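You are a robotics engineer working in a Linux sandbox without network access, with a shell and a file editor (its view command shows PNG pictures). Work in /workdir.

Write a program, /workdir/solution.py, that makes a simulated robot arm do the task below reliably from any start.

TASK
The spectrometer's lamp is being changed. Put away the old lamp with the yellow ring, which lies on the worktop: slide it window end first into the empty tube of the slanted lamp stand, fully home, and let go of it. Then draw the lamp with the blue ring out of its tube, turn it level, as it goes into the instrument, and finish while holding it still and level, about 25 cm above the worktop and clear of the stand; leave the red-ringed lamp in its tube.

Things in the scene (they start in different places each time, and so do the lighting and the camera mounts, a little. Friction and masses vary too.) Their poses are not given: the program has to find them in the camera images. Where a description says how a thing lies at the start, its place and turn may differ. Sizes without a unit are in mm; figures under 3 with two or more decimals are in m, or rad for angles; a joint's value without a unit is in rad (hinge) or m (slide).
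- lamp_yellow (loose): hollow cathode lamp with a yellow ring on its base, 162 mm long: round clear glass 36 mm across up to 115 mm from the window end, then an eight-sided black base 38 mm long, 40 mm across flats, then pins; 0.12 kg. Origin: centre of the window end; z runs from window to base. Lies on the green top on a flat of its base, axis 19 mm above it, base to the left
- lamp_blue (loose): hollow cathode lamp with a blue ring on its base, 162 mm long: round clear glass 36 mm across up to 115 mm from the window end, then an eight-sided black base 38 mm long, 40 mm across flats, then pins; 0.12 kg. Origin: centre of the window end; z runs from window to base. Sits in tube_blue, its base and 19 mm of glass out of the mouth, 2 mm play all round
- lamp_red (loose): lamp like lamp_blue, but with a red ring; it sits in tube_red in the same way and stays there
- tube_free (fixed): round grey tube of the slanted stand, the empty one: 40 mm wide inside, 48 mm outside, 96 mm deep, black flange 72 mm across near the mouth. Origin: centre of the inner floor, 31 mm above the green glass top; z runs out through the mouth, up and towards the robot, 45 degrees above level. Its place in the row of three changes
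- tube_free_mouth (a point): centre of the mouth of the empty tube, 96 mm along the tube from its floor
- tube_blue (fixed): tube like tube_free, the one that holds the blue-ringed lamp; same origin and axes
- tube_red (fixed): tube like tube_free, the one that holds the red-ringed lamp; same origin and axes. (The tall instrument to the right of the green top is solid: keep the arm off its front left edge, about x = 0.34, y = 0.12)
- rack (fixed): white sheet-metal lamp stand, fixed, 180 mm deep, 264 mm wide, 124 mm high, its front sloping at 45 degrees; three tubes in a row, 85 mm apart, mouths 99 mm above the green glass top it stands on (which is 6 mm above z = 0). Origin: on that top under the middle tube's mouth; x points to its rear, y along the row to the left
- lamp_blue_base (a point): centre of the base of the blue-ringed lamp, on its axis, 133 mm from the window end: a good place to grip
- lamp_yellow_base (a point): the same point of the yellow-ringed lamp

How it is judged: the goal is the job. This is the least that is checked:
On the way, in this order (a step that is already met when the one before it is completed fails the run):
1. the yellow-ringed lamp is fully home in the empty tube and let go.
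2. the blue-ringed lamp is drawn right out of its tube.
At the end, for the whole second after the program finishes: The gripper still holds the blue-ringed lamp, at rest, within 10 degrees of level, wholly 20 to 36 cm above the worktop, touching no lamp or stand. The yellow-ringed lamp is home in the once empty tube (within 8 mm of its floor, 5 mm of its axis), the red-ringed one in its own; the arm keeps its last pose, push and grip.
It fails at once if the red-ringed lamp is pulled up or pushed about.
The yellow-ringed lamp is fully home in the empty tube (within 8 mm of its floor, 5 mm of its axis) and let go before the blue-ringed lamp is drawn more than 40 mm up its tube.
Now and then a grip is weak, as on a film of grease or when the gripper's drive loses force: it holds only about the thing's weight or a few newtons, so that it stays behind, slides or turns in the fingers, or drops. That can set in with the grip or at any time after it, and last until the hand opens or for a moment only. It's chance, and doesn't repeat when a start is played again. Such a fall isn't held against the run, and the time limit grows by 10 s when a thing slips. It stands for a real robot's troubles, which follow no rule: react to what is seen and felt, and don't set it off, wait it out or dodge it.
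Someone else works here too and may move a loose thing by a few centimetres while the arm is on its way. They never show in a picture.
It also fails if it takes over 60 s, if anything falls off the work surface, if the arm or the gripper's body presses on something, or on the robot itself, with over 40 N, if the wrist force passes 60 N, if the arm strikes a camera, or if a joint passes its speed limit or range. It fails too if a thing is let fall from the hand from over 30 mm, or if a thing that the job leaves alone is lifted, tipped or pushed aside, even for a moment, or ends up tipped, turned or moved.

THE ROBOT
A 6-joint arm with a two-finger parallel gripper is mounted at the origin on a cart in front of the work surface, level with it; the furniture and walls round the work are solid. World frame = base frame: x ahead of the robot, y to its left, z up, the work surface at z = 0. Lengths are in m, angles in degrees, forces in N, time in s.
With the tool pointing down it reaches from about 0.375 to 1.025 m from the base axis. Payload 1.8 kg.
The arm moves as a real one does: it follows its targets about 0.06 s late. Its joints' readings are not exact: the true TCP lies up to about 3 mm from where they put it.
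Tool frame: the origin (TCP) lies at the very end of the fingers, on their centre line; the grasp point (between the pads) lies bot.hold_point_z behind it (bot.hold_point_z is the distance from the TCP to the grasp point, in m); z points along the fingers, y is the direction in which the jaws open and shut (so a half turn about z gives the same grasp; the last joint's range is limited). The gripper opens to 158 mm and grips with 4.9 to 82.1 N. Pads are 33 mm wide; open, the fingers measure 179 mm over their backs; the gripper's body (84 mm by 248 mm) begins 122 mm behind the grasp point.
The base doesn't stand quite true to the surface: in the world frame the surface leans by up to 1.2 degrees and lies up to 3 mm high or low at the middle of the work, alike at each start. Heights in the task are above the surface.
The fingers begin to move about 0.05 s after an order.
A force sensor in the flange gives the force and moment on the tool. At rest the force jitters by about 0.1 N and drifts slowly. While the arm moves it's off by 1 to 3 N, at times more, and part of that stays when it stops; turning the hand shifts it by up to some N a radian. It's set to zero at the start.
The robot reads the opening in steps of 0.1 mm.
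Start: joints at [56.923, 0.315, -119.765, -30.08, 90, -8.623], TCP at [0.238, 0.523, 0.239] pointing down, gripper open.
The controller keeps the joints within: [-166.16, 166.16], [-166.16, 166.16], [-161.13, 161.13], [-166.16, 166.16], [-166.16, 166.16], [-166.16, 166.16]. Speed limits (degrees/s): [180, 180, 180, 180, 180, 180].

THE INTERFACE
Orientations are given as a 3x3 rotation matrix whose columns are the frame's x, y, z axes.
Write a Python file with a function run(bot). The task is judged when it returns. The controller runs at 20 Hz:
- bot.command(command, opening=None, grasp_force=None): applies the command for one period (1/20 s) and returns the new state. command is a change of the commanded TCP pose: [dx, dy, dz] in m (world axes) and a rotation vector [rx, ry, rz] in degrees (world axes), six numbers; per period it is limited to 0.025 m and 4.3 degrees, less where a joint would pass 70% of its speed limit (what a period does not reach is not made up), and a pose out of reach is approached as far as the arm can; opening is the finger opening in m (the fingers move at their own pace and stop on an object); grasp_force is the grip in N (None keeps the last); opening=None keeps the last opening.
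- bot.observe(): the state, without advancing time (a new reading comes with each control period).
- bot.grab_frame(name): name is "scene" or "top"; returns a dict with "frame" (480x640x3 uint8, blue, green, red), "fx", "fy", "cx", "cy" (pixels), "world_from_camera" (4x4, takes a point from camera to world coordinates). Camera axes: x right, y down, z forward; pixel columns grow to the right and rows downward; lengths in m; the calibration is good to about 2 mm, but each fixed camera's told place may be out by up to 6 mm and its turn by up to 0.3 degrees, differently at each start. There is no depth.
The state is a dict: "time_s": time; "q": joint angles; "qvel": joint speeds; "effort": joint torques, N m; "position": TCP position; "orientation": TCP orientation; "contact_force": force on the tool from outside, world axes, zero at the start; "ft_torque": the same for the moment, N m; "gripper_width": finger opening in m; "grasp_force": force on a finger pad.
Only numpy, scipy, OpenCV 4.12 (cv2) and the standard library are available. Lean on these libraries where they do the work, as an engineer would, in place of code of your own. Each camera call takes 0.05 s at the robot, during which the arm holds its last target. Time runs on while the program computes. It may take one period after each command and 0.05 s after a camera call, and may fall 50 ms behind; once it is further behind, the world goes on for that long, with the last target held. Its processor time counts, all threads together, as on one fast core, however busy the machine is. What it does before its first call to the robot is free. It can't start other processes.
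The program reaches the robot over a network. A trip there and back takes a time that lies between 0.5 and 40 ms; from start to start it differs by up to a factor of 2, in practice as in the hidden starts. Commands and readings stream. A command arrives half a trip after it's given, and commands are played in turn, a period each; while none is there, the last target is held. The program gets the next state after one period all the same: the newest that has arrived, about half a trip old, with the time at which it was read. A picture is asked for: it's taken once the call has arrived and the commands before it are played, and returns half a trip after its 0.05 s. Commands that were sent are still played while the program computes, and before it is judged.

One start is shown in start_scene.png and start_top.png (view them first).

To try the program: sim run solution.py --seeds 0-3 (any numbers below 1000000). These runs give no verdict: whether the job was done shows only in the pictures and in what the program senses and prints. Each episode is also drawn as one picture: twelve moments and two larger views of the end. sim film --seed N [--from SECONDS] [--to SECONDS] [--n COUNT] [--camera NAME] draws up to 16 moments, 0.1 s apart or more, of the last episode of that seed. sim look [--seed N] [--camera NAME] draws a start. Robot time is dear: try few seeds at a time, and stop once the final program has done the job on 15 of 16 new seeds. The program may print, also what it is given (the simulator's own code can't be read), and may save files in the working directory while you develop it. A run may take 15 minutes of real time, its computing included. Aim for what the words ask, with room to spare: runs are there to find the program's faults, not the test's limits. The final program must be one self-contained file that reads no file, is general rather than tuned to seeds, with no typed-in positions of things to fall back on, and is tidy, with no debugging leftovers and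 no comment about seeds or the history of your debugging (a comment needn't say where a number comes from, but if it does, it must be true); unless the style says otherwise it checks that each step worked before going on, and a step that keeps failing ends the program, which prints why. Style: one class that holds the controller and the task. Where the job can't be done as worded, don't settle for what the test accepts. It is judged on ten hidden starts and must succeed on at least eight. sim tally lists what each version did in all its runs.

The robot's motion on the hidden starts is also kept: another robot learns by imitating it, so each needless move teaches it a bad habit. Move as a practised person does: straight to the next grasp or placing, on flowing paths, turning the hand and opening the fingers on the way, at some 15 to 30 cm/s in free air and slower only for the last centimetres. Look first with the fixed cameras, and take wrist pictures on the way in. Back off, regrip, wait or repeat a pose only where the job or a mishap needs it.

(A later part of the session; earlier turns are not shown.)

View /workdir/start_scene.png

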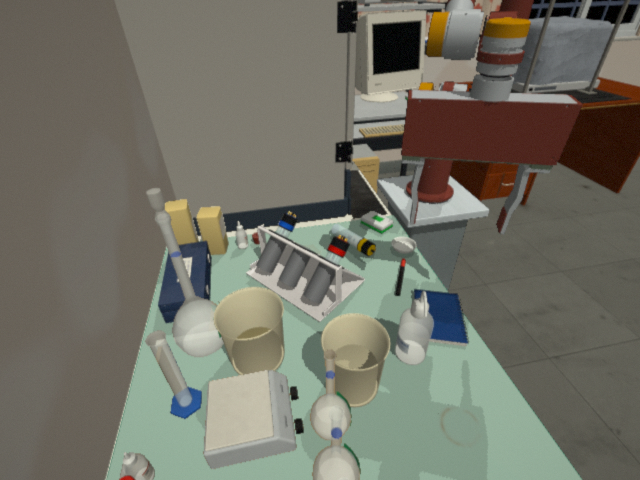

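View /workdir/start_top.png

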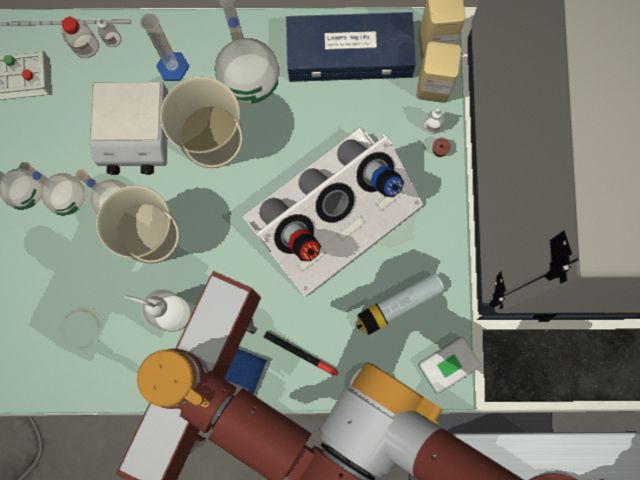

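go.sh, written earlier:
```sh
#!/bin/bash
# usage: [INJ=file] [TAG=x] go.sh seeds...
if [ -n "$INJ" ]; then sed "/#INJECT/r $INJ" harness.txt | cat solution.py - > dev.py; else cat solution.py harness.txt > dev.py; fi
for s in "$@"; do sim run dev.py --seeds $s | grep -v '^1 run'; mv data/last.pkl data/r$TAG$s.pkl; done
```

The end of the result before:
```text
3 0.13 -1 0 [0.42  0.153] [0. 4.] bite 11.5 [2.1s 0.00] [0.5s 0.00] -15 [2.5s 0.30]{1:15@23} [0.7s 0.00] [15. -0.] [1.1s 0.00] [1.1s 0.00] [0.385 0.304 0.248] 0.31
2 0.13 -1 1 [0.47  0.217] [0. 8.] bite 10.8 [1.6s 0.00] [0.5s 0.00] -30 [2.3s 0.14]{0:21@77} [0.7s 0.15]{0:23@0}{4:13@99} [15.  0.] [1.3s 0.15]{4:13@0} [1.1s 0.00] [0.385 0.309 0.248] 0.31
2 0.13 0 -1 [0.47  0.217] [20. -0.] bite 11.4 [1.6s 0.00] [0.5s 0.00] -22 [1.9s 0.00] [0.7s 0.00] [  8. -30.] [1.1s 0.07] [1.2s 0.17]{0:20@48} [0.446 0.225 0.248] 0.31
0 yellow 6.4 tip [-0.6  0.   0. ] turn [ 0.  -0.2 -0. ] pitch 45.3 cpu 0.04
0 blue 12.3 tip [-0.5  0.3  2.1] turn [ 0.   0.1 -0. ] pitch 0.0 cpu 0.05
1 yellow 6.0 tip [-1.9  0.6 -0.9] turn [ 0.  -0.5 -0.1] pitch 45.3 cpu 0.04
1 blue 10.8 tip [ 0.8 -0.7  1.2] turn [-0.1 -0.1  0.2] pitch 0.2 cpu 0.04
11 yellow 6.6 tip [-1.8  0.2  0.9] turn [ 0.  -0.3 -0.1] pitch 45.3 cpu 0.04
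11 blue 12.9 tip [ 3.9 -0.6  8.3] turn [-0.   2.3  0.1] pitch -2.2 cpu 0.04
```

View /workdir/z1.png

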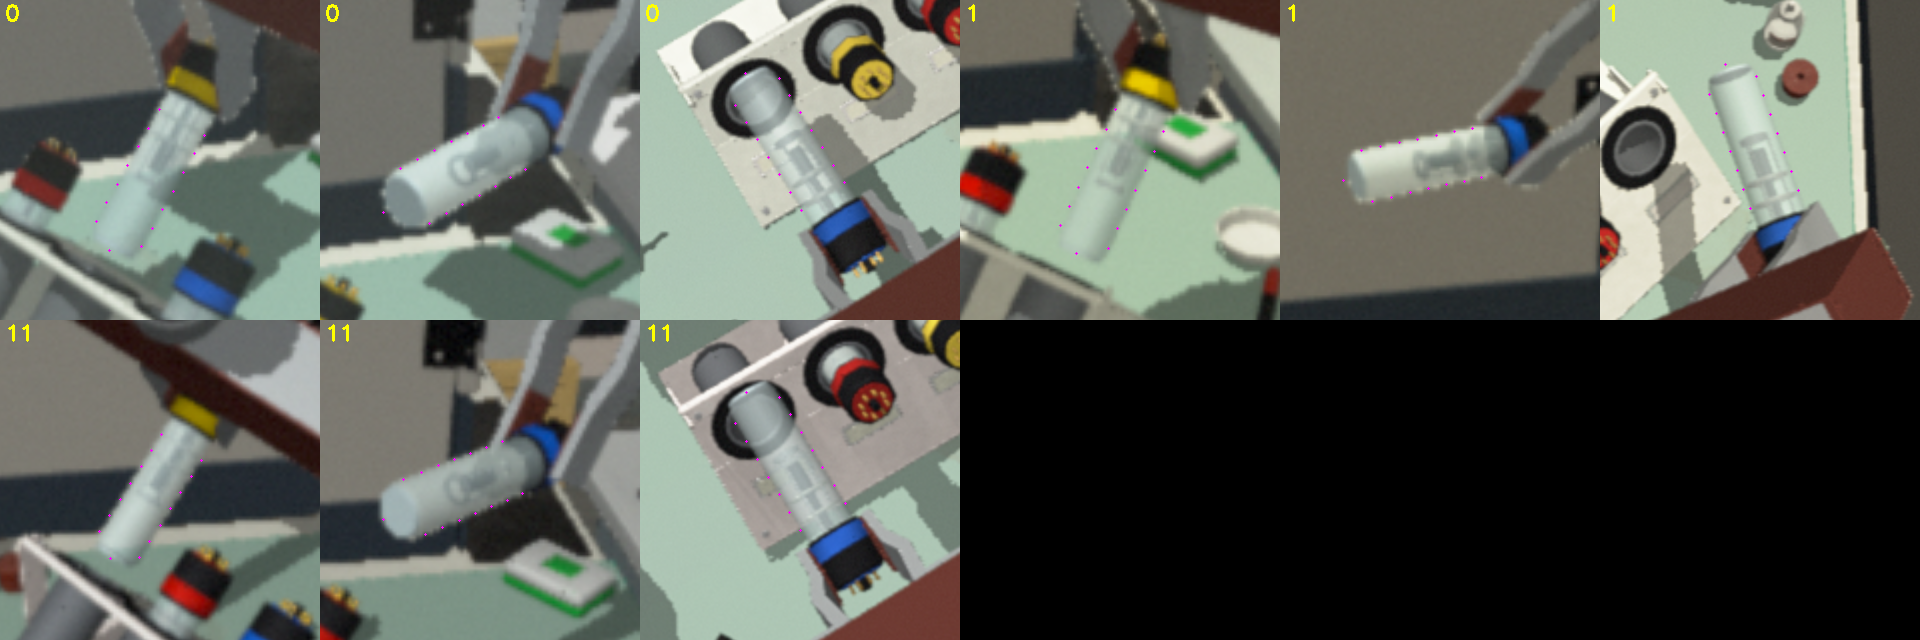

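```bash
cd /workdir; ./go.sh 1 3 9 14
```

```text
seed 1: ran (17.72 s, 0.72 s of it while the program computed)
  peaks (forces smoothed over 0.04 s; joint_speed as a share of its limit): {'wrist_N': 10.3, 'joint_speed': 0.44}
  printed:
     0.12- 0.12 find_lying (array([0.4673, 0.1827, 0.0193]), array([-0.8942,  0.4467,  0.0295])) w=157.9
     2.42- 2.42 find_lying (array([0.4673, 0.1826, 0.0193]), array([-0.8936,  0.4478,  0.0295])) w=58.0
     0.12- 3.73 pick_up True w=40.0
     3.73- 4.28 carry_to_mouth False w=40.0
    The yellow lamp is not where it should be; taking it again.
     4.28- 6.18 lay_down None w=0.5
     6.55- 6.55 find_lying None w=56.6
     6.55- 6.55 find_lying None w=56.6
     6.67- 6.67 find_racked (array([0.4852, 0.4702, 0.0573]), array([-0.5281, -0.4926,  0.6917])) w=58.0
     6.94- 6.94 find_lying None w=58.0
     6.94- 6.94 find_lying None w=58.0
     7.07- 7.07 find_racked (array([0.4852, 0.4702, 0.0573]), array([-0.5281, -0.4926,  0.6917])) w=58.0
     4.28- 7.07 recover (array([0.4852, 0.4702, 0.0573]), array([-0.5281, -0.4926,  0.6917])) w=58.0
     7.07-10.02 grip_in_tube False w=0.5
    The yellow lamp is not where it should be; taking it again.
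    10.38-10.38 find_lying None w=56.6
    10.38-10.38 find_lying None w=56.6
    10.51-10.51 find_racked (array([0.4857, 0.4707, 0.0566]), array([-0.5281, -0.4926,  0.6917])) w=58.0
    10.78-10.78 find_lying None w=58.0
    10.78-10.78 find_lying None w=58.0
    10.90-10.90 find_racked (array([0.4857, 0.4707, 0.0566]), array([-0.5281, -0.4926,  0.6917])) w=58.0
    10.02-10.90 recover (array([0.4857, 0.4707, 0.0566]), array([-0.5281, -0.4926,  0.6917])) w=58.0
    10.90-12.75 grip_in_tube False w=0.5
    The yellow lamp is not where it should be; taking it again.
    13.12-13.12 find_lying None w=56.6
    13.12-13.12 find_lying None w=56.6
    13.24-13.24 find_racked (array([0.4857, 0.4707, 0.0566]), array([-0.5281, -0.4926,  0.6917])) w=58.0
    13.51-13.51 find_lying None w=58.0
    13.51-13.51 find_lying None w=58.0
    13.63-13.63 find_racked (array([0.4857, 0.4707, 0.0566]), array([-0.5281, -0.4926,  0.6917])) w=58.0
    12.75-13.63 recover (array([0.4857, 0.4707, 0.0566]), array([-0.5281, -0.4926,  0.6917])) w=58.0
    13.63-15.53 grip_in_tube False w=0.5
    The yellow lamp is not where it should be; taking it again.
    15.90-15.90 find_lying None w=56.6
    15.90-15.90 find_lying None w=56.6
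    16.02-16.02 find_racked (array([0.4857, 0.4707, 0.0566]), array([-0.5281, -0.4926,  0.6917])) w=58.0
    16.29-16.29 find_lying None w=58.0
    16.29-16.29 find_lying None w=58.0
    16.41-16.41 find_racked (array([0.4857, 0.4707, 0.0566]), array([-0.5281, -0.4926,  0.6917])) w=58.0
    15.53-16.41 recover (array([0.4857, 0.4707, 0.0566]), array([-0.5281, -0.4926,  0.6917])) w=58.0
    STOPPED the yellow lamp could not be put home in its tube
    {'blue': -1, 'red': 0, 'yellow': 1}
seed 1 drawn, picture: /workdir/pics/film_23_1.png
seed 3: ran (23.57 s, 1.44 s of it while the program computed)
  peaks (forces smoothed over 0.04 s; joint_speed as a share of its limit): {'wrist_N': 2.81, 'joint_speed': 0.34}; upsets: ['lamp_yellow was moved 25 mm at 1.6 s']
  printed:
     0.13- 0.13 find_lying (array([0.4205, 0.1531, 0.0193]), array([-0.2045,  0.9784,  0.0298])) w=157.9
     2.98- 2.98 find_lying None w=58.0
     0.13- 2.98 pick_up False w=58.0
    The yellow lamp is not where it should be; taking it again.
     3.09- 3.09 find_lying None w=58.0
     3.09- 3.09 find_lying None w=58.0
     3.23- 3.23 find_racked None w=58.0
     3.49- 3.49 find_lying None w=58.0
     3.49- 3.49 find_lying None w=58.0
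     3.61- 3.61 find_racked None w=58.0
     5.88- 5.88 find_lying (array([0.4076, 0.1746, 0.0197]), array([-0.2007,  0.9792,  0.0298])) w=58.0
     6.22- 6.22 find_lying (array([0.4078, 0.1746, 0.0197]), array([-0.2029,  0.9787,  0.0298])) w=58.0
     2.98- 6.22 recover (array([0.4078, 0.1746, 0.0197]), array([-0.2029,  0.9787,  0.0298])) w=58.0
     8.29- 8.29 find_lying None w=58.0
     6.22- 8.29 pick_up False w=58.0
    The yellow lamp is not where it should be; taking it again.
     8.42- 8.42 find_lying None w=58.0
     8.42- 8.42 find_lying None w=58.0
     8.54- 8.54 find_racked None w=58.0
     8.81- 8.81 find_lying None w=58.0
     8.81- 8.81 find_lying None w=58.0
     8.94- 8.94 find_racked None w=58.0
    11.16-11.16 find_lying (array([0.4077, 0.1744, 0.0197]), array([-0.2013,  0.9791,  0.0298])) w=58.0
    11.49-11.49 find_lying (array([0.4075, 0.1745, 0.0197]), array([-0.1994,  0.9795,  0.0298])) w=58.0
     8.29-11.49 recover (array([0.4075, 0.1745, 0.0197]), array([-0.1994,  0.9795,  0.0298])) w=58.0
    13.57-13.57 find_lying None w=58.0
    11.49-13.57 pick_up False w=58.0
    The yellow lamp is not where it should be; taking it again.
    13.74-13.74 find_lying None w=58.0
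    13.74-13.74 find_lying None w=58.0
    13.87-13.87 find_racked None w=58.0
    14.14-14.14 find_lying None w=58.0
    14.14-14.14 find_lying None w=58.0
    14.27-14.27 find_racked None w=58.0
    16.49-16.49 find_lying (array([0.4077, 0.1745, 0.0197]), array([-0.2026,  0.9788,  0.0298])) w=58.0
    16.83-16.83 find_lying (array([0.4076, 0.1746, 0.0197]), array([-0.2009,  0.9792,  0.0298])) w=58.0
    13.57-16.83 recover (array([0.4076, 0.1746, 0.0197]), array([-0.2009,  0.9792,  0.0298])) w=58.0
    18.91-18.91 find_lying None w=58.0
    16.83-18.91 pick_up False w=58.0
    The yellow lamp is not where it should be; taking it again.
    19.08-19.08 find_lying None w=58.0
    19.08-19.08 find_lying None w=58.0
    19.21-19.21 find_racked None w=58.0
    19.48-19.48 find_lying None w=58.0
    19.48-19.48 find_lying None w=58.0
    19.60-19.60 find_racked None w=58.0
    21.82-21.82 find_lying (array([0.4078, 0.1745, 0.0197]), array([-0.2038,  0.9785,  0.0298])) w=58.0
    22.14-22.14 find_lying (array([0.4078, 0.1747, 0.0197]), array([-0.2021,  0.9789,  0.0298])) w=58.0
    18.91-22.14 recover (array([0.4078, 0.1747, 0.0197]), array([-0.2021,  0.9789,  0.0298])) w=58.0
    STOPPED the yellow lamp could not be put home in its tube
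    {'blue': 0, 'red': 1, 'yellow': -1}
seed 3 drawn, picture: /workdir/pics/film_24_3.png
seed 9: ran (22.85 s, 1.1 s of it while the program computed)
  peaks (forces smoothed over 0.04 s; joint_speed as a share of its limit): {'wrist_N': 25.12, 'joint_speed': 0.64}; upsets: ['lamp_yellow was moved 22 mm at 2.1 s']
  printed:
     0.14- 0.14 find_lying (array([0.4898, 0.1904, 0.0192]), array([-0.4073,  0.9128,  0.0307])) w=157.9
     2.88- 2.88 find_lying (array([0.4707, 0.1796, 0.0192]), array([-0.411 ,  0.9111,  0.0307])) w=58.0
     3.81- 3.81 find_lying (array([0.4707, 0.1798, 0.0192]), array([-0.4136,  0.9099,  0.0307])) w=58.0
     0.14- 5.12 pick_up True w=41.0
     5.92- 5.92 guess_slip [-0.021   0.     -0.     -0.0698  0.    ] w=39.8
     5.92- 5.92 find_held (array([0.1099, 0.0009, 0.0197]), array([-0.9771, -0.0023, -0.2127])) w=39.8
     5.12- 5.92 carry_to_mouth False w=39.8
    The yellow lamp is not where it should be; taking it again.
     7.68- 7.68 guess_slip [0. 0. 0. 0. 0.] w=39.8
     7.68- 7.68 find_held (array([0.1116, 0.0009, 0.0181]), array([-0.9782, -0.0022, -0.2078])) w=39.8
     5.92-10.64 lay_down None w=40.0
    10.92-10.92 find_lying None w=57.5
    10.92-10.92 find_lying None w=57.5
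    11.05-11.05 find_racked (array([0.552 , 0.5011, 0.0437]), array([-0.5961, -0.4052,  0.6932])) w=58.0
    11.32-11.32 find_lying None w=58.0
    11.32-11.32 find_lying None w=58.0
    11.46-11.46 find_racked (array([0.5526, 0.5015, 0.043 ]), array([-0.5961, -0.4052,  0.6932])) w=58.0
     5.92-11.46 recover (array([0.5526, 0.5015, 0.043 ]), array([-0.5961, -0.4052,  0.6932])) w=58.0
    11.46-14.86 grip_in_tube False w=0.5
    The yellow lamp is not where it should be; taking it again.
    15.28-15.28 find_lying None w=57.6
    15.28-15.28 find_lying None w=57.6
    15.42-15.42 find_racked (array([0.5532, 0.5019, 0.0423]), array([-0.5961, -0.4052,  0.6932])) w=58.0
    15.69-15.69 find_lying None w=58.0
    15.69-15.69 find_lying None w=58.0
    15.82-15.82 find_racked (array([0.5532, 0.5019, 0.0423]), array([-0.5961, -0.4052,  0.6932])) w=58.0
    14.86-15.82 recover (array([0.5532, 0.5019, 0.0423]), array([-0.5961, -0.4052,  0.6932])) w=58.0
    15.82-17.68 grip_in_tube False w=0.5
    The yellow lamp is not where it should be; taking it again.
    18.11-18.11 find_lying None w=57.6
    18.11-18.11 find_lying None w=57.6
    18.25-18.25 find_racked (array([0.5532, 0.5019, 0.0423]), array([-0.5961, -0.4052,  0.6932])) w=58.0
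    18.53-18.53 find_lying None w=58.0
    18.53-18.53 find_lying None w=58.0
    18.67-18.67 find_racked (array([0.5532, 0.5019, 0.0423]), array([-0.5961, -0.4052,  0.6932])) w=58.0
    17.68-18.67 recover (array([0.5532, 0.5019, 0.0423]), array([-0.5961, -0.4052,  0.6932])) w=58.0
    18.67-20.57 grip_in_tube False w=0.5
    The yellow lamp is not where it should be; taking it again.
    21.00-21.00 find_lying None w=57.6
    21.00-21.00 find_lying None w=57.6
    21.13-21.13 find_racked (array([0.5532, 0.5019, 0.0423]), array([-0.5961, -0.4052,  0.6932])) w=58.0
    21.41-21.41 find_lying None w=58.0
    21.41-21.41 find_lying None w=58.0
    21.54-21.54 find_racked (array([0.5532, 0.5019, 0.0423]), array([-0.5961, -0.4052,  0.6932])) w=58.0
    20.57-21.54 recover (array([0.5532, 0.5019, 0.0423]), array([-0.5961, -0.4052,  0.6932])) w=58.0
    STOPPED the yellow lamp could not be put home in its tube
    {'blue': -1, 'red': 0, 'yellow': 1}
seed 9 drawn, picture: /workdir/pics/film_25_9.png
seed 14: ran (15.14 s, 0.29 s of it while the program computed)
  peaks (forces smoothed over 0.04 s; joint_speed as a share of its limit): {'wrist_N': 18.2, 'joint_speed': 0.55}
  printed:
     0.12- 0.12 find_lying (array([0.4377, 0.2528, 0.0203]), array([-0.7671,  0.6408,  0.0306])) w=157.9
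     2.51- 2.51 find_lying (array([0.4377, 0.2526, 0.0203]), array([-0.7669,  0.6411,  0.0306])) w=58.0
     0.12- 3.82 pick_up True w=40.0
     6.51- 6.51 guess_slip [ 0.007   0.     -0.014  -0.0698  0.    ] w=40.0
     6.51- 6.51 find_held (array([ 0.1231, -0.0005,  0.0362]), array([-0.9053,  0.0002, -0.4247])) w=40.0
     3.82- 6.51 carry_to_mouth True w=40.0
     6.51- 6.78 push_in (np.float64(-0.01609522995150076), array([0.0384, 0.1642, 0.139 ])) w=40.0
     7.08- 9.32 push_in (np.float64(0.09315436872484116), array([0.0182, 0.0295, 0.0334])) w=39.8
     6.51- 9.32 insert True w=39.8
     9.54- 9.54 find_racked (array([0.6055, 0.3921, 0.035 ]), array([-0.5356, -0.4843,  0.6918])) w=56.5
     9.54-11.59 grip_in_tube True w=41.6
    13.78-13.78 guess_slip [0. 0. 0. 0. 0.] w=41.6
    13.78-13.78 find_held (array([0.133 , 0.0008, 0.0063]), array([-0.9916,  0.0001, -0.1296])) w=41.6
    11.59-13.82 present True w=41.6
    {'blue': -1, 'red': 1, 'yellow': 0}
seed 14 drawn, picture: /workdir/pics/film_26_14.png
```

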